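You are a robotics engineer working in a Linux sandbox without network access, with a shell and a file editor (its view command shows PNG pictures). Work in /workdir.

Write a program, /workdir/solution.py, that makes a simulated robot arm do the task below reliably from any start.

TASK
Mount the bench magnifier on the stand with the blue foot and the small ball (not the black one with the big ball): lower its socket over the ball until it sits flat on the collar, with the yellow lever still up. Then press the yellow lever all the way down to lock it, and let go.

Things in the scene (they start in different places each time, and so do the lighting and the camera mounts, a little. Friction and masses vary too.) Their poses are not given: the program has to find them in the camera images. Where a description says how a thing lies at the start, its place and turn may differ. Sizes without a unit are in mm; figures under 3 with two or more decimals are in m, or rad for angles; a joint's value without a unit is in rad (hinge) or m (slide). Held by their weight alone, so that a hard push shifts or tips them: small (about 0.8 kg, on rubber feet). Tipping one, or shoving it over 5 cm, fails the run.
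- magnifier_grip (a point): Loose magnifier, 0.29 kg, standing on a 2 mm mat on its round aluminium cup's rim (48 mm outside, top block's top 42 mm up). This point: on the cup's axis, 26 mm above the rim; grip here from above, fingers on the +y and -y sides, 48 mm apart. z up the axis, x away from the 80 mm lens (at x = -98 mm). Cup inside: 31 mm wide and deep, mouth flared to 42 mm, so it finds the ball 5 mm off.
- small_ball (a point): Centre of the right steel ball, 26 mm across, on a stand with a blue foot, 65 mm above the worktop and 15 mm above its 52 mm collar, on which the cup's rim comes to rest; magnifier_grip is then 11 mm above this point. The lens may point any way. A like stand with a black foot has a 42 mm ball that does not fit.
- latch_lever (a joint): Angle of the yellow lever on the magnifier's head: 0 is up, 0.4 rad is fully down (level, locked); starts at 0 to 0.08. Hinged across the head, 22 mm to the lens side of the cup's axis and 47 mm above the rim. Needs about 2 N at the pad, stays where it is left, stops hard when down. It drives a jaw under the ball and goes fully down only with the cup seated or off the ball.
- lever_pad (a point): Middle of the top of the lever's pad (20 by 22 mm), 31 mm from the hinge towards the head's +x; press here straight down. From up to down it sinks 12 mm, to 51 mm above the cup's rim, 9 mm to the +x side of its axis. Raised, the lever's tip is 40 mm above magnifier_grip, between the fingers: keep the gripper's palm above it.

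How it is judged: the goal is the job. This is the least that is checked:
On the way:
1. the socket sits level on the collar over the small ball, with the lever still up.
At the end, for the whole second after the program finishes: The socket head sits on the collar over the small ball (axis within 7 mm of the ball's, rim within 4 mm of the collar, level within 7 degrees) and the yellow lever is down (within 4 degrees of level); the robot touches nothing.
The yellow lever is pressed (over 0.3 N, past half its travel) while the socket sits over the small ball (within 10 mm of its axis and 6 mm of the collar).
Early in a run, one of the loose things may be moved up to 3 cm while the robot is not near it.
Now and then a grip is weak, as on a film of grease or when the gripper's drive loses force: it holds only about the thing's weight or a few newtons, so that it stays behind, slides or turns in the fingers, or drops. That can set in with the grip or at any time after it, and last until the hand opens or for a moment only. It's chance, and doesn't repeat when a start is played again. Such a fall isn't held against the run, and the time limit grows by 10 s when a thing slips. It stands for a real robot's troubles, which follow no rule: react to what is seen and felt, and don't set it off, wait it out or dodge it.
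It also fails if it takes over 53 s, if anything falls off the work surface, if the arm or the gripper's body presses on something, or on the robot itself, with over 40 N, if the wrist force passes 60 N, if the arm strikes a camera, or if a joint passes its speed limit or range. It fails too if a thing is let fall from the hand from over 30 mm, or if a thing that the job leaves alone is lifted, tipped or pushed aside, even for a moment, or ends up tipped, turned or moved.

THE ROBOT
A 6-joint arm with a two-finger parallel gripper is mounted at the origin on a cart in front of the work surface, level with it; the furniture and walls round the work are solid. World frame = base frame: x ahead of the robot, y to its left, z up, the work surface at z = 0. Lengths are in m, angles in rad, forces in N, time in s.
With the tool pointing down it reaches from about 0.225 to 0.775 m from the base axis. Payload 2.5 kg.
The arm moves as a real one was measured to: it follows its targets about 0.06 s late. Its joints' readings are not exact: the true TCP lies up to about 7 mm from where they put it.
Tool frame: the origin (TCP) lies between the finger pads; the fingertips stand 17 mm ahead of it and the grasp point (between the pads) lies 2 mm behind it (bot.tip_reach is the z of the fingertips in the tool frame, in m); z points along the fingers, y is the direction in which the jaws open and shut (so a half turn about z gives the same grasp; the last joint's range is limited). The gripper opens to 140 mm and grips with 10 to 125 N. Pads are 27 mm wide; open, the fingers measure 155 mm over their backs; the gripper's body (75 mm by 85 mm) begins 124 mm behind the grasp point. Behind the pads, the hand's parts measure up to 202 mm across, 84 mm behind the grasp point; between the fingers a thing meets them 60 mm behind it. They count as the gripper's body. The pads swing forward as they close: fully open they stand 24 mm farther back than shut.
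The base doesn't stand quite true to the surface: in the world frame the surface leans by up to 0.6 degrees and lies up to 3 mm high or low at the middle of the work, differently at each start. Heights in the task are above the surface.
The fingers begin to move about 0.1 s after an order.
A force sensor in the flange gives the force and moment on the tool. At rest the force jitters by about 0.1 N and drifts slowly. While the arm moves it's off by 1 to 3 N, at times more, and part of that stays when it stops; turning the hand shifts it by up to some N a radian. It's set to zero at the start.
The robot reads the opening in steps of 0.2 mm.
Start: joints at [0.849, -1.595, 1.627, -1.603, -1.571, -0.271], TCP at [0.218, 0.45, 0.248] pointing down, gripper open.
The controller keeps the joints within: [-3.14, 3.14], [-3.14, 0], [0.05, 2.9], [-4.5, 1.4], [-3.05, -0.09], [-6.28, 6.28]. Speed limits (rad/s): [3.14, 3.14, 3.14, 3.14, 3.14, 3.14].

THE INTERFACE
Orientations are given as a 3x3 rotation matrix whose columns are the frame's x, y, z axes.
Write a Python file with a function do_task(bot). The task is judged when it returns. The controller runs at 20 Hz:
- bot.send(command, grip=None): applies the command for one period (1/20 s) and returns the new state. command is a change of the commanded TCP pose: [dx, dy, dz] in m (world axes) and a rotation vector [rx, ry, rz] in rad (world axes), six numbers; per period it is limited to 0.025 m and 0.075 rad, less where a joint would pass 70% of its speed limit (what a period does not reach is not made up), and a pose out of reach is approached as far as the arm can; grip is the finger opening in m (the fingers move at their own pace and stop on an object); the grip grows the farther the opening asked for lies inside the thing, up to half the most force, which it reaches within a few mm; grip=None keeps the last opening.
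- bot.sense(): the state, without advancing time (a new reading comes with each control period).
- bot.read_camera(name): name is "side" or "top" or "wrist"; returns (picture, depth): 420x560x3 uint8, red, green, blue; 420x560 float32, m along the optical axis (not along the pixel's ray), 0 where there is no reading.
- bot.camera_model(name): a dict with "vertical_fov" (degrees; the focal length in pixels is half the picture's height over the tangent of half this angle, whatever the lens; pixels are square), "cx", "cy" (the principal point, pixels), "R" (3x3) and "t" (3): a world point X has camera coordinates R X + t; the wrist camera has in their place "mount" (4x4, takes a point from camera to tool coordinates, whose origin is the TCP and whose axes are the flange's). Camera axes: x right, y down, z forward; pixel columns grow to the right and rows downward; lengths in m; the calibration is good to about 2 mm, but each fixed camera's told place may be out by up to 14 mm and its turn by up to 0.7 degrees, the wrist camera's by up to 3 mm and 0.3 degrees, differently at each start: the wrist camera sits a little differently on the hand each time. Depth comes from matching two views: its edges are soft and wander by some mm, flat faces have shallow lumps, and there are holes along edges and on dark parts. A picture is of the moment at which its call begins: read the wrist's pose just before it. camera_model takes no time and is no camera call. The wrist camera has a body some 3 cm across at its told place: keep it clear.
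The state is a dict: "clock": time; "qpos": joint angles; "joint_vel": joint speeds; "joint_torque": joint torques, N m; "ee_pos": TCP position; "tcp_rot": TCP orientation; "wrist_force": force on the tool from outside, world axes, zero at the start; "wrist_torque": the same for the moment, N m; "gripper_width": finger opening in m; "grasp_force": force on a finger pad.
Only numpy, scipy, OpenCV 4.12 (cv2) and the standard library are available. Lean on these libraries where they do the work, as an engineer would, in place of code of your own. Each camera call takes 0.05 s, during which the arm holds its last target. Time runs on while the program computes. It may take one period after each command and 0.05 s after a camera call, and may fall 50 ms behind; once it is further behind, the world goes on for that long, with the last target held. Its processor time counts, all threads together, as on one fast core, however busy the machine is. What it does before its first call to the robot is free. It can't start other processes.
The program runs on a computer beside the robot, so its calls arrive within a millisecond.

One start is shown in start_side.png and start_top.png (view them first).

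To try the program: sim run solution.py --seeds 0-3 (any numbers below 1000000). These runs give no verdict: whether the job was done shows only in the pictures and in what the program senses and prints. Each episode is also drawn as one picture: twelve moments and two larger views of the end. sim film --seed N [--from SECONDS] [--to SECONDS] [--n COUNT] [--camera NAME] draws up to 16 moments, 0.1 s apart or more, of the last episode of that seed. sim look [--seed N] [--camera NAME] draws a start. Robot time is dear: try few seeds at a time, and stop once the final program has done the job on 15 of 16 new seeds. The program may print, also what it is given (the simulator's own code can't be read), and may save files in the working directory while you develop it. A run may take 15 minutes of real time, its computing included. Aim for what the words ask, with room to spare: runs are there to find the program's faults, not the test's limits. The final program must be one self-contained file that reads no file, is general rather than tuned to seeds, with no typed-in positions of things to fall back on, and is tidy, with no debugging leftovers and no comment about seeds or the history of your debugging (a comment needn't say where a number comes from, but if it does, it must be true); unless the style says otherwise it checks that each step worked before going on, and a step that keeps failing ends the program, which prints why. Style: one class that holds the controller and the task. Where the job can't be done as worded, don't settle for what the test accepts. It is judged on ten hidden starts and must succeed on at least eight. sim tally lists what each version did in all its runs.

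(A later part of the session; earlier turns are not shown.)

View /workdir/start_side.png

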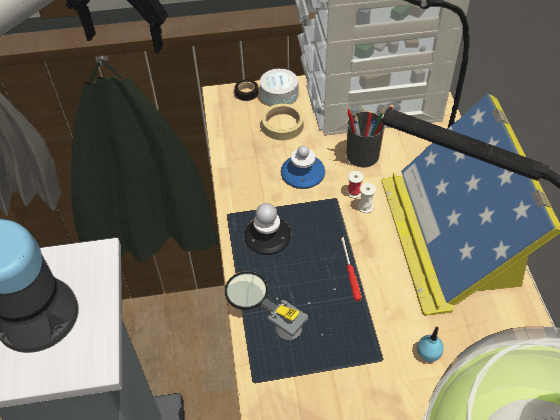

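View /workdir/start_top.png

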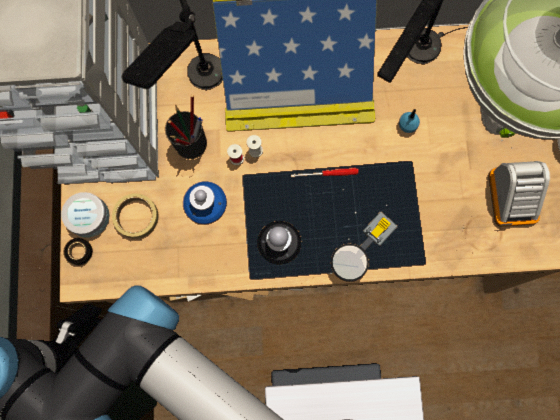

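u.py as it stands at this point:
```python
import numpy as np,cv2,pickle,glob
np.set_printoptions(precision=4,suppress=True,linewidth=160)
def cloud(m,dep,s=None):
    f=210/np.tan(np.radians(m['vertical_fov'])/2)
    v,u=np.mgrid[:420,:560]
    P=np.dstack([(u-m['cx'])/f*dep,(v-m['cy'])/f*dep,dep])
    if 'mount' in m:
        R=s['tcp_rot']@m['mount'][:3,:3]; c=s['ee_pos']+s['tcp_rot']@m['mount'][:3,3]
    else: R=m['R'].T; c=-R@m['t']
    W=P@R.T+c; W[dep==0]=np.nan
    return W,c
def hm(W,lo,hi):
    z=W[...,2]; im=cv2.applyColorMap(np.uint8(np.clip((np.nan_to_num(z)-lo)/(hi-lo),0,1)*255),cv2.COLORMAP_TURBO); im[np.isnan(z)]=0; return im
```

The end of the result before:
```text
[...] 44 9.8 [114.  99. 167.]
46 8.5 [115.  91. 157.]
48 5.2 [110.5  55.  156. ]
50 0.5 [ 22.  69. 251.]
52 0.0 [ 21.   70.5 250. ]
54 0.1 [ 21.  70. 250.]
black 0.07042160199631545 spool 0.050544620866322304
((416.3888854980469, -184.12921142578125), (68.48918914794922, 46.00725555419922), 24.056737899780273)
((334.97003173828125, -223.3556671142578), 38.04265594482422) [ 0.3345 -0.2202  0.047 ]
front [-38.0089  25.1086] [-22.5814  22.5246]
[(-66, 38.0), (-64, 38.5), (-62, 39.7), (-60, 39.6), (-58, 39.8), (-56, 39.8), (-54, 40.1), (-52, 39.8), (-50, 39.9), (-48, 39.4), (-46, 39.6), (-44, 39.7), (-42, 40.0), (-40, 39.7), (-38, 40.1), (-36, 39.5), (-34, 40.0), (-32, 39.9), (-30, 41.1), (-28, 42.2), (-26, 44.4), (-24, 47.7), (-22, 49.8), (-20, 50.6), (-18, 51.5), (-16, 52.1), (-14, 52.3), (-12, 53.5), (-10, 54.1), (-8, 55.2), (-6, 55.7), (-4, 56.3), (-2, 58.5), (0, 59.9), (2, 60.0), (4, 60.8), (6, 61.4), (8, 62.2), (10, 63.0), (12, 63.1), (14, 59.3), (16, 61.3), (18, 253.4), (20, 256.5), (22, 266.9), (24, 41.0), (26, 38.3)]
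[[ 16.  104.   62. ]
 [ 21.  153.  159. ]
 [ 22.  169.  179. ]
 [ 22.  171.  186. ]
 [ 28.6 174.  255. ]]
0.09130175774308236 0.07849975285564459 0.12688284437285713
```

```bash
cd /workdir; cat > solution.py <<'E'
"""Mount the bench magnifier on the blue stand and lock its lever.

The fixed cameras give rough places; the wrist camera measures the stand and the magnifier's
head, also while the head is in the hand; the wrist force ends the seating and the press.

A head pose is a pair (origin, rotation) whose origin is the middle of the cup's rim, with z up
the cup's axis and x away from the lens. Lengths are in m, angles in rad, forces in N.
"""
from types import SimpleNamespace

import cv2
import numpy as np
from scipy.optimize import least_squares
from scipy.spatial.transform import Rotation

PERIOD = 0.05
UP = np.array([0.0, 0.0, 1.0])
FLIP = np.diag([1.0, -1.0, -1.0])  # the tool's axes in the axes of the head that it holds

# The magnifier, in the head's frame.
GRIP_HEIGHT = 0.026
CUP_WIDTH = 0.048
BLOCK_TOP, BLOCK_FRONT, BLOCK_HALF_WIDTH = 0.042, 0.0255, 0.0228
LENS_X, LENS_TOP = -0.098, 0.038
HINGE_X, HINGE_Z, PAD_ABOVE_HINGE = -0.022, 0.047, 0.004
PAD_DOWN = np.array([0.009, 0.0, 0.051])
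LEVER_TRAVEL = 0.4

# The stand, above the worktop. The radii are those of the edges that the depth picture shows.
COLLAR_HEIGHT, COLLAR_RADIUS = 0.050, 0.0252
FOOT_RADIUS = 0.047
BALL_TOP = 0.078

# The hand.
GRASP_BEHIND_TCP = 0.002
OPEN, HOLD, SHUT = 0.070, 0.040, 0.0
LOOK_HEIGHT = 0.14
CARRY_HEIGHT = 0.105  # of the rim, clear of the big ball
MOUNT_HEADINGS = (-1.2, 0.4)  # the lens towards the robot, the wrist camera clear of the shelves
MAX_YAW = 5.0  # keeps the last joint in its range
TRIES = 4


class StepFailed(Exception):
    """A step did not work and trying it again will not help."""


class Slipped(Exception):
    """The magnifier no longer sits in the hand as it was gripped."""


class MagnifierMounter:
    def __init__(self, bot):
        self.bot = bot
        self.state = bot.sense()
        self.pos = self.state["ee_pos"].copy()
        # Yaw, pitch and roll of the commanded hand; the yaw is not wrapped.
        self.angles = Rotation.from_matrix(self.state["tcp_rot"] @ FLIP).as_euler("ZYX")
        self.rays = {}
        self.collar = None  # middle of the collar's top face
        self.head = None  # where the head was last seen
        self.held = None  # the head's pose in the tool frame

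    def say(self, text):
        print(f"{self.state['clock']:5.1f} s  {text}")

    # ------------------------------------------------------------------ motion

    @staticmethod
    def rotation(angles):
        return Rotation.from_euler("ZYX", angles)

    @staticmethod
    def heading(rot):
        return np.arctan2(rot[1, 0], rot[0, 0])

    def level(self, yaw):
        return self.rotation([yaw, 0.0, 0.0]).as_matrix()

    def step(self, pos=None, angles=None, grip=None):
        """Command a pose for one period."""
        pos = self.pos if pos is None else np.array(pos, float)
        angles = self.angles if angles is None else np.array(angles, float)
        turn = (self.rotation(angles) * self.rotation(self.angles).inv()).as_rotvec()
        self.state = self.bot.send(np.r_[pos - self.pos, turn], grip)
        self.pos, self.angles = pos, angles

    def wait(self, seconds, grip=None):
        for _ in range(round(seconds / PERIOD)):
            self.step(grip=grip)

    def move(self, pos, rot=None, speed=0.35, grip=None, settle=0.15):
        """Move the TCP along a straight line; rot is the head-like frame of the hand."""
        angles = self.angles.copy()
        if rot is not None:
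            angles = Rotation.from_matrix(rot).as_euler("ZYX")
            yaws = angles[0] + 2 * np.pi * np.arange(-1, 2)
            angles[0] = min(yaws[abs(yaws) < MAX_YAW], key=lambda y: abs(y - self.angles[0]))
        start, start_angles = self.pos, self.angles
        length, turn = np.linalg.norm(pos - start), np.linalg.norm(angles - start_angles)
        cruise = max(length / speed, turn / 1.25, PERIOD)
        ramp = min(0.35, max(np.sqrt(length / 1.2), np.sqrt(turn / 4.0), PERIOD))
        shares = np.convolve(np.ones(int(np.ceil(max(cruise, ramp) / PERIOD))),
                             np.ones(int(np.ceil(ramp / PERIOD))))
        for u in np.cumsum(shares) / shares.sum():
            self.step(start + u * (pos - start), start_angles + u * (angles - start_angles), grip)
            self.check_hold()
        self.wait(settle)

    def rise_to(self, z, **options):
        if z > self.pos[2]:
            self.move(np.r_[self.pos[:2], z], **options)

    def mean_force(self, periods=3):
        readings = []
        for _ in range(periods):
            self.step()
            readings.append(self.state["wrist_force"])
        return np.mean(readings, axis=0)

    def feel_down(self, z_expected, z_limit, force, fast=0.03, slow=0.01):
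        """Go down, yielding sideways, until something pushes back; tell whether it did."""
        zero = self.mean_force()
        while self.pos[2] > z_limit:
            felt = self.state["wrist_force"] - zero
            if felt[2] > force:
                return True
            side = np.linalg.norm(felt[:2])
            give = felt[:2] / max(side, 1e-6) * np.clip((side - 3.0) * 1e-4, 0.0, 5e-4)
            near = self.pos[2] < z_expected + 0.005 or side > 3.0 or felt[2] > 0.6 * force
            self.step(self.pos + np.r_[give, -PERIOD * (slow if near else fast)])
        return False

    # -------------------------------------------------------------- perception

    def view(self, name):
        """Take a picture: colours, world points (NaN without depth) and the hand's pixels."""
        model, state = self.bot.camera_model(name), self.bot.sense()
        picture, depth = self.bot.read_camera(name)
        if name not in self.rays:
            focal = depth.shape[0] / 2 / np.tan(np.radians(model["vertical_fov"]) / 2)
            v, u = np.indices(depth.shape)
            self.rays[name] = np.float32(np.dstack(
                [(u - model["cx"]) / focal, (v - model["cy"]) / focal, np.ones(depth.shape)]))
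        points = self.rays[name] * np.where(depth > 0, depth, np.float32(np.nan))[..., None]
        hand = np.zeros(depth.shape, bool)
        if name == "wrist":
            points = cv2.transform(points, model["mount"][:3])
            x, y, z = cv2.split(points)
            fingers = ((abs(x) < 0.018) & (z < self.bot.tip_reach + 0.004)
                       & (abs(y) > state["gripper_width"] / 2 - 0.004))
            hand = self.grown(fingers | (z < -0.055), 2)
            points = cv2.transform(points, np.c_[state["tcp_rot"], state["ee_pos"]])
            points[hand] = np.nan
        else:
            points = cv2.transform(points, np.c_[model["R"].T, -model["R"].T @ model["t"]])
        hsv = cv2.cvtColor(picture, cv2.COLOR_RGB2HSV)
        return SimpleNamespace(points=points, state=state,
                               yellow=cv2.inRange(hsv, (17, 110, 60), (38, 255, 255)) > 0,
                               blue=cv2.inRange(hsv, (100, 75, 35), (125, 255, 255)) > 0)

    @staticmethod
    def grown(mask, pixels):
        return cv2.dilate(np.uint8(mask), np.ones((2 * pixels + 1,) * 2, np.uint8)) > 0

    def blobs(self, mask, min_pixels):
        """The mask's patches, each as a mask; small gaps do not split a patch."""
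        count, labels = cv2.connectedComponents(np.uint8(self.grown(mask, 2)))
        sizes = np.bincount(labels[mask], minlength=count)
        return [mask & (labels == i) for i in np.argsort(-sizes) if sizes[i] >= min_pixels]

    @staticmethod
    def heights(view):
        """Each pixel's height above the worktop, which is fitted as a plane."""
        sample = view.points[::6, ::6].reshape(-1, 3)
        sample = sample[(abs(sample[:, 2]) < 0.035) & (sample[:, 0] > 0.25)]
        if len(sample) < 200:
            raise StepFailed("the worktop is not in view")
        design = np.c_[sample[:, :2], np.ones(len(sample))]
        plane = np.array([0.0, 0.0, np.median(sample[:, 2])])
        for band in (0.012, 0.006, 0.003):
            flat = abs(design @ plane - sample[:, 2]) < band
            plane = np.linalg.lstsq(design[flat], sample[flat, 2], rcond=None)[0]
        return cv2.transform(view.points, np.array([[-plane[0], -plane[1], 1.0, -plane[2]]]))

    def spot_stand(self, view):
        """Rough middle of the collar: a blue disc of the foot's size with a post on it."""
        height = self.heights(view)
        for blob in self.blobs(view.blue & (height > 0.003) & (height < 0.022), 300):
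            centre, radius = cv2.minEnclosingCircle(view.points[blob][:, :2].copy())
            if 0.038 < radius < 0.062:
                near = np.linalg.norm(view.points[..., :2] - centre, axis=2) < 0.02
                if near.any() and 0.04 < np.median(height[near]) < BALL_TOP:
                    return np.r_[centre, COLLAR_HEIGHT]
        return None

    def spot_head(self, view):
        """Rough pose of the upright head: a yellow lever with a lens beside it."""
        height = self.heights(view)
        best_score, best = 0.5, None
        for blob in self.blobs(view.yellow & (height > 0.035) & (height < 0.125), 40):
            lever = view.points[blob]
            middle = np.median(lever, axis=0)
            if np.percentile(np.linalg.norm(lever - middle, axis=1), 90) > 0.03:
                continue
            offsets = view.points[abs(view.points[..., 2] - middle[2] + 0.015) < 0.014]
            offsets = offsets[:, :2] - middle[:2]
            offsets = offsets[np.linalg.norm(offsets, axis=1) < 0.14]
            cells = np.unique(np.round(offsets / 0.005) @ [1, 1j]) * 0.005
            yaws = np.radians(np.arange(-180, 180, 3))
            distance = abs(cells - LENS_X * np.exp(1j * yaws)[:, None])
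            lens = (distance < 0.04).sum(axis=1) / (np.pi * 0.04 ** 2 / 0.005 ** 2)
            arm = (abs(cells + 0.045 * np.exp(1j * yaws)[:, None]) < 0.012).sum(axis=1)
            scores = lens * (arm >= 5)
            if scores.max() > best_score:
                best_score = scores.max()
                best = middle - 0.055 * UP, self.level(yaws[scores.argmax()])
        return best

    def survey(self, spot, what):
        """Find a thing roughly with the fixed cameras."""
        for name in ("top", "side") * 2:
            found = spot(self.view(name))
            if found is not None:
                return found
        raise StepFailed(f"the fixed cameras do not show {what}")

    def measure_collar(self, view):
        """The middle of the collar, from the visible edges of the foot and the collar."""
        height = self.heights(view)
        reach = np.linalg.norm(view.points[..., :2] - self.collar[:2], axis=2) < 0.11
        feet = self.blobs(view.blue & reach & (height > 0.006) & (height < 0.018), 300)
        if not feet:
            return None
        foot = view.points[feet[0] & self.grown(height < 0.004, 2)]
        if len(foot) < 60:
            return None

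        def fit(points, radii, start):
            return least_squares(lambda c: np.linalg.norm(points[:, :2] - c, axis=1) - radii,
                                 start, loss="cauchy", f_scale=0.001, x_scale=0.01)

        inside = view.points[feet[0]][:, :2].mean(axis=0)
        inward = inside - foot[:, :2].mean(axis=0)
        result = fit(foot, FOOT_RADIUS, inside + 2 * inward)
        if np.mean(abs(result.fun) < 0.002) < 0.6:
            return None
        radius = np.linalg.norm(view.points[..., :2] - result.x, axis=2)
        face = (abs(height - COLLAR_HEIGHT) < 0.003) & (radius < COLLAR_RADIUS + 0.004)
        edge = view.points[face & self.grown(height < 0.03, 2)]
        radii = np.r_[np.full(len(foot), FOOT_RADIUS), np.full(len(edge), COLLAR_RADIUS)]
        centre = fit(np.vstack([foot, edge]), radii, result.x).x
        worktop = np.median((view.points[..., 2] - height)[feet[0]])
        top = np.median(view.points[face][:, 2]) if face.sum() > 300 else worktop + COLLAR_HEIGHT
        return np.r_[centre, top]

    def measure_head(self, view, guess, reach):
        """The head's pose and its lever's angle, if the lever is within reach of its guess."""
        origin, rot = guess
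        expected = np.float32(origin + 0.055 * rot[:, 2])
        rows, cols = np.nonzero(view.yellow & (view.points[..., 2] > expected[2] - 0.03))
        near = np.linalg.norm(view.points[rows, cols] - expected, axis=1) < reach + 0.025
        mask = np.zeros_like(view.yellow)
        mask[rows[near], cols[near]] = True
        levers = self.blobs(mask, 400)
        if not levers:
            return None
        x, y, w, h = cv2.boundingRect(np.uint8(levers[0]))
        crop = np.s_[max(y - 60, 0):y + h + 60, max(x - 60, 0):x + w + 60]
        points, lever = view.points[crop], view.points[levers[0]]
        middle = lever.mean(axis=0)
        around = np.linalg.norm(points - middle, axis=2) < 0.045
        plane = self.block_plane(points[around & ~self.grown(view.yellow[crop], 3)], middle)
        if plane is None:
            return None
        normal, level = plane
        across = np.cross(normal, rot[:, 0])
        across /= np.linalg.norm(across)
        axes = np.c_[np.cross(across, normal), across, normal]
        base = middle - (middle @ normal - level) * normal
        local = (points - base) @ axes
        edge = around & (abs(local[..., 2]) < 0.002) & self.grown(local[..., 2] < -0.004, 2)
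        edge = local[edge & (local[..., 0] > -0.012)][:, :2] @ [1, 1j]
        if len(edge) < 40:
            return None

        def misfit(pose):
            p = (edge - pose[0] - 1j * pose[1]) * np.exp(-1j * pose[2])
            return np.maximum(p.real - BLOCK_FRONT, abs(p.imag) - BLOCK_HALF_WIDTH)

        result = least_squares(misfit, [0.002, 0.0, 0.0], loss="soft_l1", f_scale=0.001,
                               x_scale=[0.01, 0.01, 0.3])
        if np.mean(abs(result.fun) < 0.002) < 0.7:
            return None
        origin = base + axes @ [result.x[0], result.x[1], -BLOCK_TOP]
        rot = axes @ self.level(result.x[2])
        arm = (lever - origin) @ rot[:, [0, 2]] @ [1, 1j] - (HINGE_X + 1j * HINGE_Z)
        pad = arm[(abs(arm) > 0.025) & (abs(arm) < 0.038)]
        if len(pad) < 50:
            return None
        raised = np.median(np.angle(pad) - np.arcsin(PAD_ABOVE_HINGE / abs(pad)))
        return (origin, rot), LEVER_TRAVEL - raised

    @staticmethod
    def block_plane(points, lever):
        """The plane (normal, offset) just under the lever that holds most of the points."""
        if len(points) < 300:
            return None
        random = np.random.default_rng(0)
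        points = np.float64(points[random.choice(len(points), 300, replace=False)])
        a, b, c = points[random.integers(len(points), size=(3, 150))]
        normals = np.cross(b - a, c - a)
        normals /= np.linalg.norm(normals, axis=1, keepdims=True) + 1e-12
        normals *= np.sign(normals[:, 2:])
        levels = (normals * a).sum(axis=1)
        on = abs(normals @ points.T - levels[:, None]) < 0.001
        gaps = normals @ lever - levels
        support = on.sum(axis=1) * ((gaps > 0.004) & (gaps < 0.022) & (normals[:, 2] > 0.5))
        if support.max() < 90:
            return None
        flat = points[on[support.argmax()]]
        normal = np.linalg.svd(flat - flat.mean(axis=0), full_matrices=False)[2][2]
        normal *= np.sign(normal[2])
        return normal, flat.mean(axis=0) @ normal

    # -------------------------------------------------------------------- task

    def check_hold(self):
        if self.held is not None and self.state["gripper_width"] < CUP_WIDTH - 0.004:
            raise Slipped("the hand is empty")

    def look_at_stand(self):
        """Go over the stand and measure it."""
        self.move(np.r_[self.collar[0] - 0.04, self.collar[1], LOOK_HEIGHT + 0.03],
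                  self.level(0.0), grip=OPEN)
        for _ in range(TRIES):
            collar = self.measure_collar(self.view("wrist"))
            if collar is not None:
                self.collar = collar
                self.say(f"collar at {collar.round(4)}")
                return
        raise StepFailed("the wrist camera does not show the blue stand")

    def look_at_head(self):
        origin, rot = self.head
        self.move(np.r_[origin[:2] - 0.02 * rot[:2, 0], max(LOOK_HEIGHT, origin[2] + 0.11)], self.level(self.heading(rot)), grip=OPEN)
        found = self.measure_head(self.view("wrist"), self.head, 0.07)
        if found is None: raise StepFailed("no head")
        self.head, lever = found
        self.say(f"head at {self.head[0].round(4)} {Rotation.from_matrix(self.head[1]).as_euler('ZYX').round(3)} lever {lever:.2f}")
        return lever

    def in_hand(self):
        view = self.view("wrist")
        pos, rot = view.state["ee_pos"], view.state["tcp_rot"]
        found = self.measure_head(view, (pos + rot @ [0, 0, 0.024], rot @ FLIP), 0.03)
        if found is None: raise Slipped("not seen")
        self.head, lever = found
        self.held = rot.T @ (self.head[0] - pos), rot.T @ self.head[1]
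        self.say(f"held at {self.held[0].round(4)} {Rotation.from_matrix(FLIP @ self.held[1]).as_euler('ZYX').round(3)} lever {lever:.2f}")
        return view

    def run(self):
        self.collar = self.survey(self.spot_stand, "the blue stand")
        self.head = self.survey(self.spot_head, "the magnifier")
        self.look_at_stand()
        self.look_at_head()
        origin, rot = self.head
        yaw = self.heading(rot)
        self.move(origin + 0.085 * UP, self.level(yaw), settle=0)
        self.move(origin + (GRIP_HEIGHT - GRASP_BEHIND_TCP) * UP, speed=0.15)
        self.wait(0.7, HOLD)
        self.in_hand()
        self.move(self.pos + 0.012 * UP, speed=0.08, settle=.3)
        self.in_hand()
        z = self.collar[2] - COLLAR_HEIGHT + CARRY_HEIGHT + 0.024
        self.rise_to(z, speed=0.2, settle=0)
        yaw = min(np.linspace(*MOUNT_HEADINGS, 17), key=lambda y: -np.cos(y - yaw))
        rot = self.level(yaw)
        self.move(np.r_[(self.collar - rot @ FLIP @ self.held[0])[:2], z], rot, speed=.3)
        view = self.in_hand()
        collar = self.measure_collar(view)
        self.say(f"collar again {(collar - self.collar).round(4)}")
        self.collar = collar
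        seat = self.collar - rot @ FLIP @ self.held[0]
        self.move(seat + 0.033 * UP, speed=0.1)
        self.say(f"seat {self.feel_down(seat[2], seat[2] - 0.006, 6.0)} {(self.pos - seat).round(4)}")
        self.in_hand()
        self.held = None
        self.wait(0.6, OPEN)
        self.rise_to(self.collar[2] + 0.11)
        self.head, lever = self.measure_head(self.view("wrist"), self.head, 0.03)
        self.say(f"seated {(self.head[0]-self.collar).round(4)} {lever:.2f}")
        pad = self.head[0] + self.head[1] @ PAD_DOWN + self.bot.tip_reach * UP
        self.move(pad + 0.04 * UP, grip=SHUT)
        self.wait(0.5)
        self.move(pad + 0.02 * UP)
        self.say(f"press {self.feel_down(pad[2], pad[2] - 0.006, 7.0)} {(self.pos - pad).round(4)}")
        self.wait(0.2)
        self.rise_to(self.pos[2] + 0.03)
        self.head, lever = None, None
        self.move(self.pos + 0.02 * UP, grip=OPEN)
        self.wait(.4)
        self.head, lever = self.measure_head(self.view("wrist"), (self.collar, rot), 0.03)
        self.say(f"end {(self.head[0]-self.collar).round(4)} {lever:.2f}")


def do_task(bot):
    try:
        MagnifierMounter(bot).run()
    except StepFailed as failure:
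        print(f"stopped: {failure}")
E
cat > hook.py <<'E'

import pickle as _pk, time as _t, traceback as _tb
class _Rec:
    def __init__(s,b): s.b=b; s.log=[]; s.pics=[]; s.tip_reach=b.tip_reach
    def send(s,c,g=None):
        r=s.b.send(c,g); s.log.append((r,c,g)); return r
    def sense(s): return s.b.sense()
    def camera_model(s,n): return s.b.camera_model(n)
    def read_camera(s,n):
        st=s.b.sense(); r=s.b.read_camera(n); s.pics.append((n,s.b.camera_model(n),st)+tuple(r)); return r
_orig=do_task
def do_task(bot):
    r=_Rec(bot)
    try: _orig(r)
    except Exception: print(_tb.format_exc())
    n='/workdir/d/r%d.pk'%(_t.time()*1000%1e9); print(n); _pk.dump((r.log,r.pics),open(n,'wb'))
E
cat > off.py <<'E'
from u import *
import solution as S, time
class Fake:
    tip_reach=.017
    def __init__(s,p): s.p=p
    def sense(s): return s.p[2]
    def camera_model(s,n): return s.p[1]
    def read_camera(s,n): return s.p[3],s.p[4]
def view(p):
    M=S.MagnifierMounter(Fake(p)); return M,M.view(p[0])
if __name__=='__main__':
    P=pickle.load(open(glob.glob('d/p*')[0],'rb'))
    for n in ('top','side'):
        M,v=view((n,P[n][0],P['s'])+P[n][1:]); t=time.time(); print(M.spot_stand(v),time.time()-t); h=M.spot_head(v); print(h,time.time()-t)
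    D=pickle.load(open('d/w.pk','rb'))
    for i,(m,im,dep,s) in enumerate(D):
        t=time.time();M,v=view(('wrist',m,s,im,dep)); M.collar=np.array([.44,.287,.05]); print(time.time()-t)
        print(M.measure_collar(v) if i<2 else M.measure_head(v,(np.array([.4175,-.1475,0]),M.level(.3)),.07),time.time()-t)
E
python3 off.py
```

```text
[0.4474 0.2949 0.05  ] 0.05795407295227051
(array([ 0.4234, -0.1457, -0.0066]), array([[ 0.9135, -0.4067,  0.    ],
       [ 0.4067,  0.9135,  0.    ],
       [ 0.    ,  0.    ,  1.    ]])) 0.07876324653625488
[0.4591 0.2692 0.05  ] 0.030683279037475586
(array([ 0.434 , -0.1696, -0.0044]), array([[ 0.9135, -0.4067,  0.    ],
       [ 0.4067,  0.9135,  0.    ],
       [ 0.    ,  0.    ,  1.    ]])) 0.061846017837524414
0.06712698936462402
[0.4592 0.2781 0.0562] 0.14531326293945312
0.040724992752075195
[0.4585 0.2782 0.0563] 0.1135401725769043
0.03905224800109863
((array([ 0.4244, -0.18  ,  0.0079]), array([[ 0.9177, -0.397 , -0.0169],
       [ 0.3967,  0.9177, -0.0204],
       [ 0.0236,  0.012 ,  0.9997]])), np.float64(0.06322802787116516)) 0.059983015060424805
0.029828548431396484
((array([ 0.4238, -0.1821,  0.0084]), array([[ 0.9055, -0.4239,  0.0162],
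       [ 0.4237,  0.9056,  0.0182],
       [-0.0224, -0.0096,  0.9997]])), np.float64(0.0557114710038068)) 0.05264854431152344
0.01716780662536621
((array([ 0.4239, -0.1812,  0.0078]), array([[ 0.9167, -0.3996, -0.0017],
       [ 0.3995,  0.9167, -0.0024],
       [ 0.0025,  0.0016,  1.    ]])), np.float64(0.05775993065230345)) 0.04116988182067871
```

```bash
cd /workdir; cat solution.py hook.py > dev.py; sim run dev.py --seeds 1-3
```

```text
seed 1: ran (17.87 s, 0.12 s of it while the program computed)
  peaks (forces smoothed over 0.04 s; joint_speed as a share of its limit): {'wrist_N': 10.18, 'joint_speed': 0.38}
  printed:
      1.5 s  collar at [0.4584 0.2786 0.0563]
      3.3 s  head at [ 0.4326 -0.1621  0.0078] [ 0.416 -0.011  0.016] lever 0.06
      5.3 s  held at [0.0018 0.0002 0.025 ] [ 0.009 -0.024  0.012] lever 0.05
      5.8 s  held at [ 0.0017 -0.001   0.0248] [ 0.014 -0.022 -0.02 ] lever 0.05
      8.6 s  held at [ 0.002  -0.0007  0.025 ] [ 0.002 -0.029 -0.017] lever 0.05
      8.6 s  collar again [-0.0014 -0.0013 -0.    ]
     11.1 s  seat True [ 0.0007  0.0001 -0.0015]
     11.1 s  held at [ 0.0016 -0.0002  0.0246] [ 0.007 -0.024 -0.003] lever 0.06
     12.5 s  seated [-0.0013 -0.0001 -0.0001] 0.06
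     15.0 s  press True [ 0.      0.     -0.0025]
     16.5 s  end [-0.0004  0.001  -0.0003] 0.40
    /workdir/d/r215445462.pk
seed 2: ran (17.27 s, 0.38 s of it while the program computed)
  peaks (forces smoothed over 0.04 s; joint_speed as a share of its limit): {'wrist_N': 10.68, 'joint_speed': 0.42}
  printed:
      1.8 s  collar at [0.5402 0.3002 0.056 ]
      3.3 s  head at [ 0.4947 -0.0523  0.0042] [ 0.626 -0.029 -0.012] lever 0.07
      5.3 s  held at [-0.0002  0.0021  0.024 ] [-0.002 -0.008  0.003] lever 0.06
      5.9 s  held at [0.0008 0.0033 0.0242] [-0.008 -0.031 -0.013] lever 0.06
      8.3 s  held at [ 0.0008 -0.0001  0.0242] [-0.002 -0.034  0.005] lever 0.07
      8.3 s  collar again [-0.0001 -0.      0.0003]
     10.5 s  seat True [ 0.      0.     -0.0005]
     10.5 s  held at [0.001  0.     0.0243] [ 0.007 -0.038  0.007] lever 0.06
     11.9 s  seated [-0.0003 -0.0022 -0.0005] 0.06
     14.4 s  press True [ 0.     0.    -0.001]
     15.9 s  end [-0.001  -0.0019 -0.0001] 0.41
    /workdir/d/r215442418.pk
seed 3: ran (17.77 s, 0.12 s of it while the program computed)
  peaks (forces smoothed over 0.04 s; joint_speed as a share of its limit): {'wrist_N': 11.3, 'joint_speed': 0.23}
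  printed:
      1.5 s  collar at [0.4724 0.2993 0.0549]
      3.3 s  head at [ 0.5326 -0.12    0.0057] [-0.148 -0.034  0.015] lever 0.05
      5.3 s  held at [ 0.0016 -0.0006  0.0242] [-0.002 -0.039 -0.01 ] lever 0.04
      5.8 s  held at [ 0.0013 -0.0012  0.0243] [ 0.012 -0.031  0.008] lever 0.04
      8.5 s  held at [0.0018 0.001  0.0245] [ 0.01  -0.043  0.012] lever 0.04
      8.5 s  collar again [-0.0003  0.0007  0.0003]
     10.8 s  seat True [ 0.      0.     -0.0015]
     10.8 s  held at [0.0009 0.0015 0.0241] [ 0.002 -0.025 -0.007] lever 0.04
     12.1 s  seated [-0.0019  0.0007 -0.0003] 0.04
     14.9 s  press True [ 0.     -0.     -0.0035]
     16.4 s  end [-0.0016  0.0012 -0.0004] 0.40
    /workdir/d/r215442318.pk
seed 1 drawn, picture: /workdir/pics/film_5_1.png
seed 2 drawn, picture: /workdir/pics/film_5_2.png
seed 3 drawn, picture: /workdir/pics/film_5_3.png
3 run
```

View /workdir/pics/film_5_2.png

```bash
cd /workdir; cat > lg.py <<'E'
from u import *
import sys
log,pics=pickle.load(open(sys.argv[1],'rb')); a,b=float(sys.argv[2]),float(sys.argv[3]); k=int(sys.argv[4]) if len(sys.argv)>4 else 1
for s,c,g in log[::k]:
    if a<=s['clock']<=b: print('%.2f'%s['clock'],s['ee_pos'],s['wrist_force'].round(1),(s['tcp_rot'].T@s['wrist_torque']).round(3),'%.4f %.1f'%(s['gripper_width'],s['grasp_force']))
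P=[p for p in pics if p[0]=='wrist' and a<=p[2]['clock']<=b]
if len(P)>12: P=[P[i] for i in np.linspace(0,len(P)-1,12).astype(int)]
I=[cv2.putText(p[3][...,::-1].copy(),'%.2f'%p[2]['clock'],(5,25),0,.8,(0,0,255),2) for p in P]
while len(I)%4: I.append(np.zeros((420,560,3),np.uint8))
if I: cv2.imwrite('m.png',cv2.resize(np.vstack([np.hstack(I[i:i+4]) for i in range(0,len(I),4)]),None,fx=.8,fy=.8))
E
python3 lg.py d/r215442418.pk 4 17 2
```

View /workdir/m.png

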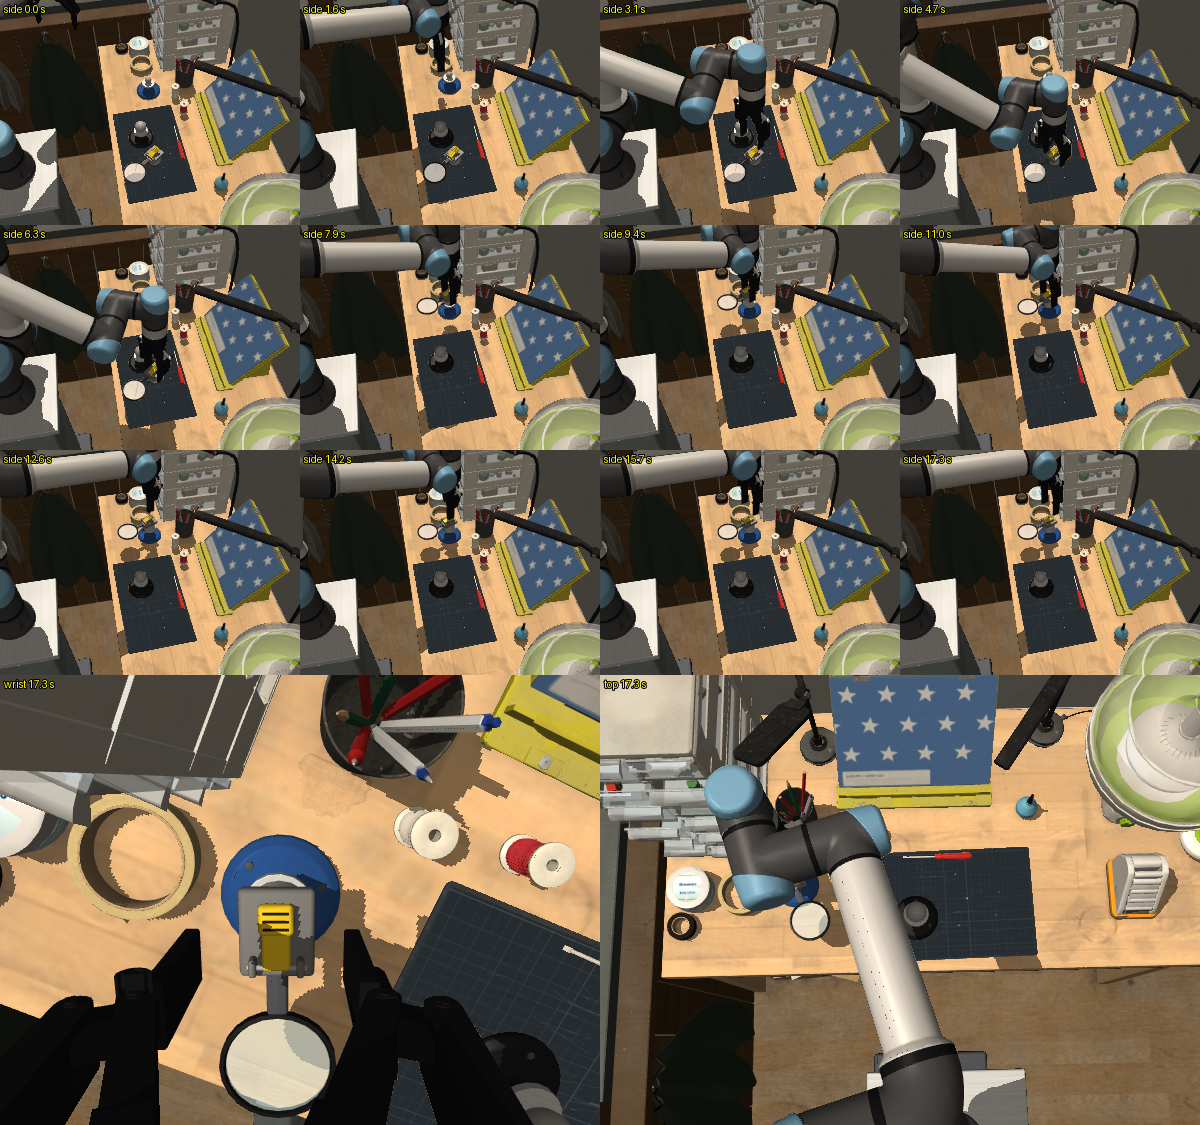

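```text
4.03 [ 0.4949 -0.0523  0.0806] [ 0.  -1.3  0.3] [-0.015  0.007  0.008] 0.0700 0.0
4.12 [ 0.4948 -0.0523  0.0685] [-1.5 -1.3  0.6] [-0.016 -0.001  0.01 ] 0.0700 0.0
4.22 [ 0.4947 -0.0523  0.0548] [-0.3 -0.5  0.3] [-0.01  -0.009  0.016] 0.0700 0.0
4.33 [ 0.4946 -0.0523  0.0414] [ 0.4 -1.1 -0.7] [ 0.005 -0.003  0.01 ] 0.0700 0.0
4.42 [ 0.4944 -0.0522  0.032 ] [-1.3 -0.8 -0.4] [-0.001 -0.006  0.011] 0.0700 0.0
4.53 [ 0.4944 -0.0522  0.0282] [-0.9 -0.6 -0.2] [-0.008 -0.001  0.012] 0.0700 0.0
4.62 [ 0.4946 -0.0523  0.0281] [-0.5 -0.7  0.5] [-0.02  -0.001  0.014] 0.0700 0.0
4.72 [ 0.4947 -0.0523  0.0282] [-0.4 -0.9  0.7] [-0.014 -0.     0.014] 0.0700 0.0
4.83 [ 0.4946 -0.0521  0.0282] [-1.2  5.3  1.5] [-0.206  0.288  0.102] 0.0477 4.4
4.92 [ 0.4949 -0.0524  0.0285] [-0.7 -0.9  5.1] [ 0.121 -0.082  0.001] 0.0462 62.3
5.03 [ 0.4949 -0.0524  0.0285] [-0.4 -1.1  5. ] [ 0.12  -0.072 -0.008] 0.0462 62.3
5.12 [ 0.4949 -0.0524  0.0285] [-0.4 -1.   5. ] [ 0.116 -0.065  0.003] 0.0462 62.3
5.22 [ 0.4949 -0.0524  0.0285] [-0.8 -0.7  4.8] [ 0.115 -0.058  0.006] 0.0462 62.3
5.33 [ 0.4949 -0.0524  0.0285] [-0.5 -0.9  5.1] [ 0.103 -0.081  0.004] 0.0462 62.3
5.47 [ 0.4942 -0.0521  0.0305] [-0.6 -1.1 -5.2] [ 0.034 -0.009  0.011] 0.0462 62.1
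5.58 [ 0.4945 -0.0522  0.0378] [-0.9 -0.2 -2.2] [-0.045  0.054  0.018] 0.0462 62.1
5.67 [ 0.4947 -0.0523  0.0402] [-0.5 -1.  -3.4] [-0.004  0.027  0.005] 0.0462 62.1
5.78 [ 0.4945 -0.0522  0.04  ] [-0.4 -1.2 -3.5] [-0.005  0.023  0.017] 0.0462 62.1
5.88 [ 0.4944 -0.0522  0.04  ] [-0.5 -0.8 -3.3] [-0.015  0.018  0.018] 0.0462 62.1
6.03 [ 0.4942 -0.0521  0.0418] [-0.4 -0.6 -4.4] [0.013 0.019 0.018] 0.0462 62.1
6.12 [ 0.4942 -0.0521  0.0499] [-0.5 -1.  -4.5] [-0.001  0.024  0.022] 0.0462 62.1
6.22 [ 0.4942 -0.0521  0.0643] [-0.7 -0.7 -4.8] [-0.003  0.031  0.013] 0.0462 62.1
6.33 [ 0.4944 -0.0522  0.0833] [-0.6 -0.4 -3.9] [-0.017  0.029  0.017] 0.0462 62.1
6.42 [ 0.4945 -0.0522  0.1024] [-0.3 -1.3 -4.1] [-0.019  0.04   0.012] 0.0462 62.1
6.53 [ 0.4947 -0.0523  0.1195] [ 0.4 -1.6 -3.2] [-0.032  0.047  0.015] 0.0462 62.1
6.62 [ 0.4947 -0.0523  0.1304] [-0.7 -1.4 -2.6] [-0.025  0.04   0.022] 0.0462 62.1
6.72 [ 0.4948 -0.0519  0.1348] [-0.1 -1.4 -3.2] [-0.156 -0.11  -0.   ] 0.0462 62.1
6.83 [ 0.4954 -0.0453  0.1348] [ 0.1 -2.3 -2.9] [-0.199 -0.149  0.009] 0.0462 62.1
6.92 [ 0.4972 -0.0301  0.1347] [-0.1 -2.6 -2. ] [-0.191 -0.126  0.002] 0.0462 62.1
7.03 [ 0.5002 -0.0065  0.1347] [-0.2 -1.3 -3.9] [-0.192 -0.115  0.017] 0.0462 62.1
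7.12 [0.5038 0.0229 0.1347] [ 1.  -1.  -3.1] [-0.006  0.034  0.01 ] 0.0462 62.1
7.22 [0.5074 0.0526 0.1347] [-0.5 -1.2 -3.5] [0.005 0.043 0.021] 0.0462 62.1
7.33 [0.511  0.0823 0.1347] [-1.8 -1.  -3.6] [-0.014  0.038  0.026] 0.0462 62.1
7.42 [0.5146 0.1118 0.1347] [-1.3 -3.  -4.1] [0.008 0.037 0.026] 0.0462 62.1
7.53 [0.5182 0.1414 0.1347] [ 0.5 -0.9 -2.2] [-0.02   0.035  0.017] 0.0462 62.1
7.62 [0.5219 0.171  0.1347] [-0.5 -1.7 -3.1] [0.012 0.037 0.019] 0.0462 62.1
7.72 [0.5255 0.2006 0.1347] [-1.2 -2.3 -5. ] [0.013 0.036 0.033] 0.0462 62.1
7.83 [0.5291 0.2302 0.1347] [-2.  -2.6 -2.5] [0.007 0.047 0.017] 0.0462 62.1
7.92 [0.5327 0.2594 0.1347] [-1.7 -0.5 -2.6] [0.193 0.161 0.033] 0.0462 62.1
8.03 [0.5354 0.2825 0.1346] [-1.2  0.2 -2.9] [0.221 0.164 0.028] 0.0462 62.1
8.12 [0.5371 0.297  0.1345] [-0.5  0.4 -2.3] [0.219 0.162 0.015] 0.0462 62.1
8.22 [0.5378 0.3029 0.1345] [-1.1 -0.2 -3.6] [0.235 0.164 0.022] 0.0462 62.1
8.32 [0.5379 0.303  0.1345] [-1.  -1.1 -3.6] [0.001 0.034 0.028] 0.0462 62.1
8.53 [0.5382 0.3026 0.1329] [-0.6 -1.2 -2.5] [0.038 0.048 0.017] 0.0462 62.1
8.62 [0.5386 0.3016 0.1259] [-0.9 -1.3 -3.3] [0.    0.046 0.018] 0.0462 62.1
8.72 [0.5388 0.3003 0.1173] [ 0.3 -1.3 -5.3] [-0.023  0.02   0.017] 0.0462 62.1
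8.82 [0.539  0.2996 0.113 ] [-0.5 -1.6 -4.2] [-0.028  0.03   0.023] 0.0462 62.1
8.93 [0.5391 0.2996 0.113 ] [-0.6 -1.1 -3.2] [0.005 0.038 0.017] 0.0462 62.1
9.03 [0.5391 0.2997 0.1131] [-0.7 -1.1 -3.2] [0.006 0.041 0.02 ] 0.0462 62.1
9.12 [0.5392 0.2997 0.1128] [-0.2 -1.6 -2.5] [0.002 0.056 0.006] 0.0462 62.1
9.22 [0.5392 0.2997 0.1101] [-0.3 -1.3 -4.3] [-0.003  0.033  0.01 ] 0.0462 62.1
9.32 [0.5391 0.2997 0.107 ] [-0.5 -1.1 -3.2] [-0.002  0.04   0.012] 0.0462 62.1
9.43 [0.5391 0.2997 0.104 ] [-0.9 -0.9 -2.7] [-0.009  0.038  0.025] 0.0462 62.1
9.53 [0.5391 0.2997 0.101 ] [-1.2 -1.8 -3.5] [0.002 0.041 0.026] 0.0462 62.1
9.62 [0.5391 0.2997 0.098 ] [-1.2 -1.2 -2.5] [-0.008  0.041  0.021] 0.0462 62.1
9.72 [0.5391 0.2997 0.095 ] [-0.5 -1.4 -3.3] [-0.006  0.034  0.01 ] 0.0462 62.1
9.82 [0.5391 0.2997 0.092 ] [-0.7 -1.3 -3.4] [-0.008  0.046  0.019] 0.0462 62.1
9.93 [0.5391 0.2997 0.089 ] [-1.3 -1.6 -3.5] [0.009 0.049 0.018] 0.0462 62.1
10.03 [0.5391 0.2997 0.086 ] [-1.1 -0.3 -2.6] [-0.004  0.045  0.01 ] 0.0462 62.1
10.12 [0.5391 0.2997 0.084 ] [-0.4 -1.2 -3.3] [0.03  0.119 0.025] 0.0462 62.1
10.22 [0.5391 0.2997 0.083 ] [-0.6 -1.2 -3.4] [0.011 0.061 0.013] 0.0462 62.1
10.32 [0.5391 0.2997 0.0821] [-0.4 -1.3 -3.7] [0.027 0.081 0.01 ] 0.0462 62.1
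10.43 [0.5391 0.2997 0.0811] [-0.8 -1.1 -3.3] [0.012 0.086 0.022] 0.0462 62.1
10.53 [0.5392 0.2997 0.0802] [-2.6 -1.8  3.4] [ 0.124 -0.48  -0.003] 0.0462 62.8
10.68 [0.5394 0.2998 0.0802] [-2.  -1.8  3.2] [ 0.13  -0.423 -0.004] 0.0462 62.8
10.78 [0.5393 0.2997 0.08  ] [-0.8 -1.1  0.2] [0.009 0.017 0.027] 0.0680 0.0
10.88 [0.5393 0.2997 0.08  ] [-0.9 -1.5 -0.1] [0.008 0.015 0.008] 0.0700 0.0
10.97 [0.5393 0.2997 0.08  ] [-0.6 -1.4  0.2] [0.006 0.008 0.017] 0.0700 0.0
11.07 [0.5393 0.2997 0.08  ] [-0.6 -1.3  0. ] [0.003 0.02  0.021] 0.0700 0.0
11.18 [0.5393 0.2997 0.08  ] [-0.8 -1.5  0. ] [0.008 0.011 0.023] 0.0700 0.0
11.28 [0.539  0.2996 0.0827] [-1.1 -0.3 -0.7] [-0.011 -0.008  0.008] 0.0700 0.0
11.38 [0.539  0.2996 0.0949] [-1.  -2.5 -1.9] [-0.004  0.011  0.024] 0.0700 0.0
11.47 [0.539  0.2996 0.1169] [-0.9 -1.  -1.4] [-0.004  0.017  0.014] 0.0700 0.0
11.57 [0.5396 0.2998 0.143 ] [ 0.  -1.2  0.8] [0.003 0.035 0.005] 0.0700 0.0
11.68 [0.5397 0.2998 0.1598] [-1.7 -1.5  0.5] [0.01  0.018 0.022] 0.0700 0.0
11.78 [0.5397 0.2998 0.1666] [-0.5 -0.8  1.4] [-0.001  0.015  0.022] 0.0700 0.0
11.88 [0.5394 0.2998 0.1665] [-0.3 -1.   0.1] [-0.002  0.004  0.017] 0.0700 0.0
12.03 [0.5417 0.3004 0.1657] [-1.7 -1.4 -0. ] [ 0.036 -0.123  0.013] 0.0700 0.0
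12.12 [0.5465 0.3014 0.1641] [-0.  -0.8 -1.2] [-0.037  0.146  0.028] 0.0477 0.0
12.22 [0.5468 0.3014 0.1638] [-1.  -1.  -0.5] [0.001 0.02  0.012] 0.0226 0.0
12.32 [0.5467 0.3015 0.1639] [-1.2 -1.  -0.2] [0.003 0.012 0.023] 0.0006 0.0
12.43 [0.5467 0.3015 0.164 ] [-1.  -0.7 -0.4] [-0.01   0.012  0.017] 0.0000 0.0
12.53 [0.5467 0.3015 0.164 ] [-1.  -1.1 -0. ] [-0.002  0.008  0.018] 0.0000 0.0
12.62 [0.5467 0.3015 0.164 ] [-1.  -0.9 -0.1] [0.006 0.014 0.017] 0.0000 0.0
12.72 [0.5467 0.3015 0.164 ] [-0.9 -1.  -0.2] [-0.     0.017  0.021] 0.0000 0.0
12.82 [0.5469 0.3015 0.1613] [-1.1 -0.5  2.1] [-0.007  0.017  0.03 ] 0.0000 0.0
12.93 [0.5468 0.3015 0.1508] [-1.5 -1.  -0.6] [-0.002  0.001  0.013] 0.0000 0.0
13.03 [0.5465 0.3014 0.1439] [-0.9 -0.9 -0.8] [-0.008  0.01   0.015] 0.0000 0.0
13.12 [0.5467 0.3014 0.1438] [-0.7 -0.8  0.3] [0.001 0.011 0.019] 0.0000 0.0
13.22 [0.5467 0.3015 0.144 ] [-1.  -1.1  0.1] [-0.01   0.009  0.014] 0.0000 0.0
13.32 [0.5468 0.3015 0.1437] [-0.8 -1.1  0.8] [-0.001  0.025  0.02 ] 0.0000 0.0
13.43 [0.5468 0.3015 0.1409] [-1.1 -1.5  0.2] [0.008 0.014 0.027] 0.0000 0.0
13.53 [0.5467 0.3015 0.1378] [-0.8 -0.8  0.3] [-0.005  0.01   0.021] 0.0000 0.0
13.62 [0.547  0.3016 0.1351] [ 1.4 -0.3  2.6] [0.027 0.765 0.014] 0.0000 1.2
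13.72 [0.5471 0.3016 0.1324] [ 0.8 -0.3  1.1] [0.028 0.743 0.027] -0.0000 1.0
13.82 [0.5472 0.3016 0.1303] [ 1.2 -1.   2. ] [0.03  0.709 0.013] -0.0000 0.9
13.93 [0.547  0.3016 0.1281] [ 1.1 -0.1  1.6] [0.017 0.58  0.021] -0.0000 0.8
14.03 [0.5471 0.3016 0.1272] [ 0.5 -0.3  1.5] [0.017 0.603 0.024] -0.0000 0.8
14.12 [0.547  0.3016 0.1262] [ 0.7 -0.4  1.3] [0.002 0.541 0.016] -0.0000 0.7
14.22 [0.547  0.3016 0.1252] [ 0.6 -0.4  1.6] [0.013 0.532 0.02 ] -0.0000 0.7
14.32 [0.547  0.3016 0.1242] [0.7 0.2 4.3] [0.031 0.526 0.022] 0.0000 2.3
14.43 [0.5472 0.3016 0.1239] [-2.3 -1.3 11.8] [ 0.1   -0.588  0.02 ] 0.0000 5.8
14.53 [0.5472 0.3016 0.1239] [-2.2 -1.  10.2] [ 0.085 -0.485  0.026] 0.0000 5.0
14.62 [0.5471 0.3016 0.1242] [-0.5 -0.6  3.3] [0.015 0.148 0.015] 0.0000 1.6
14.72 [0.5465 0.3014 0.129 ] [-0.9 -0.9 -1.1] [-0.009  0.002  0.015] 0.0000 0.0
14.82 [0.5467 0.3014 0.1417] [-1.  -1.2  0.3] [0.007 0.028 0.016] 0.0000 0.0
14.93 [0.547  0.3015 0.1514] [-1.7 -0.7  0.7] [0.001 0.026 0.03 ] 0.0000 0.0
15.03 [0.5469 0.3015 0.1533] [-1.3 -0.8 -0.2] [0.008 0.016 0.021] 0.0000 0.0
15.12 [0.5466 0.3014 0.1534] [-1.2 -0.6 -1. ] [0.005 0.004 0.015] 0.0000 0.0
15.22 [0.5465 0.3014 0.1601] [-0.3 -0.8 -1.6] [-0.     0.011  0.006] 0.0099 0.0
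15.32 [0.5469 0.3015 0.1708] [-1.2 -0.3  2. ] [-0.008  0.037  0.021] 0.0349 0.0
15.43 [0.5469 0.3015 0.1734] [-0.4 -0.9  0.3] [ 0.001 -0.006 -0.   ] 0.0598 0.0
15.53 [0.5468 0.3015 0.173 ] [-0.8 -0.9  0.3] [-0.007  0.011  0.006] 0.0700 0.0
15.62 [0.5467 0.3015 0.173 ] [-0.9 -0.7  0.5] [-0.002  0.015  0.013] 0.0700 0.0
15.72 [0.5468 0.3015 0.173 ] [-1.  -1.   0.4] [-0.015 -0.001  0.012] 0.0700 0.0
15.82 [0.5467 0.3015 0.173 ] [-0.7 -0.7  0.5] [-0.01   0.015  0.003] 0.0700 0.0
```

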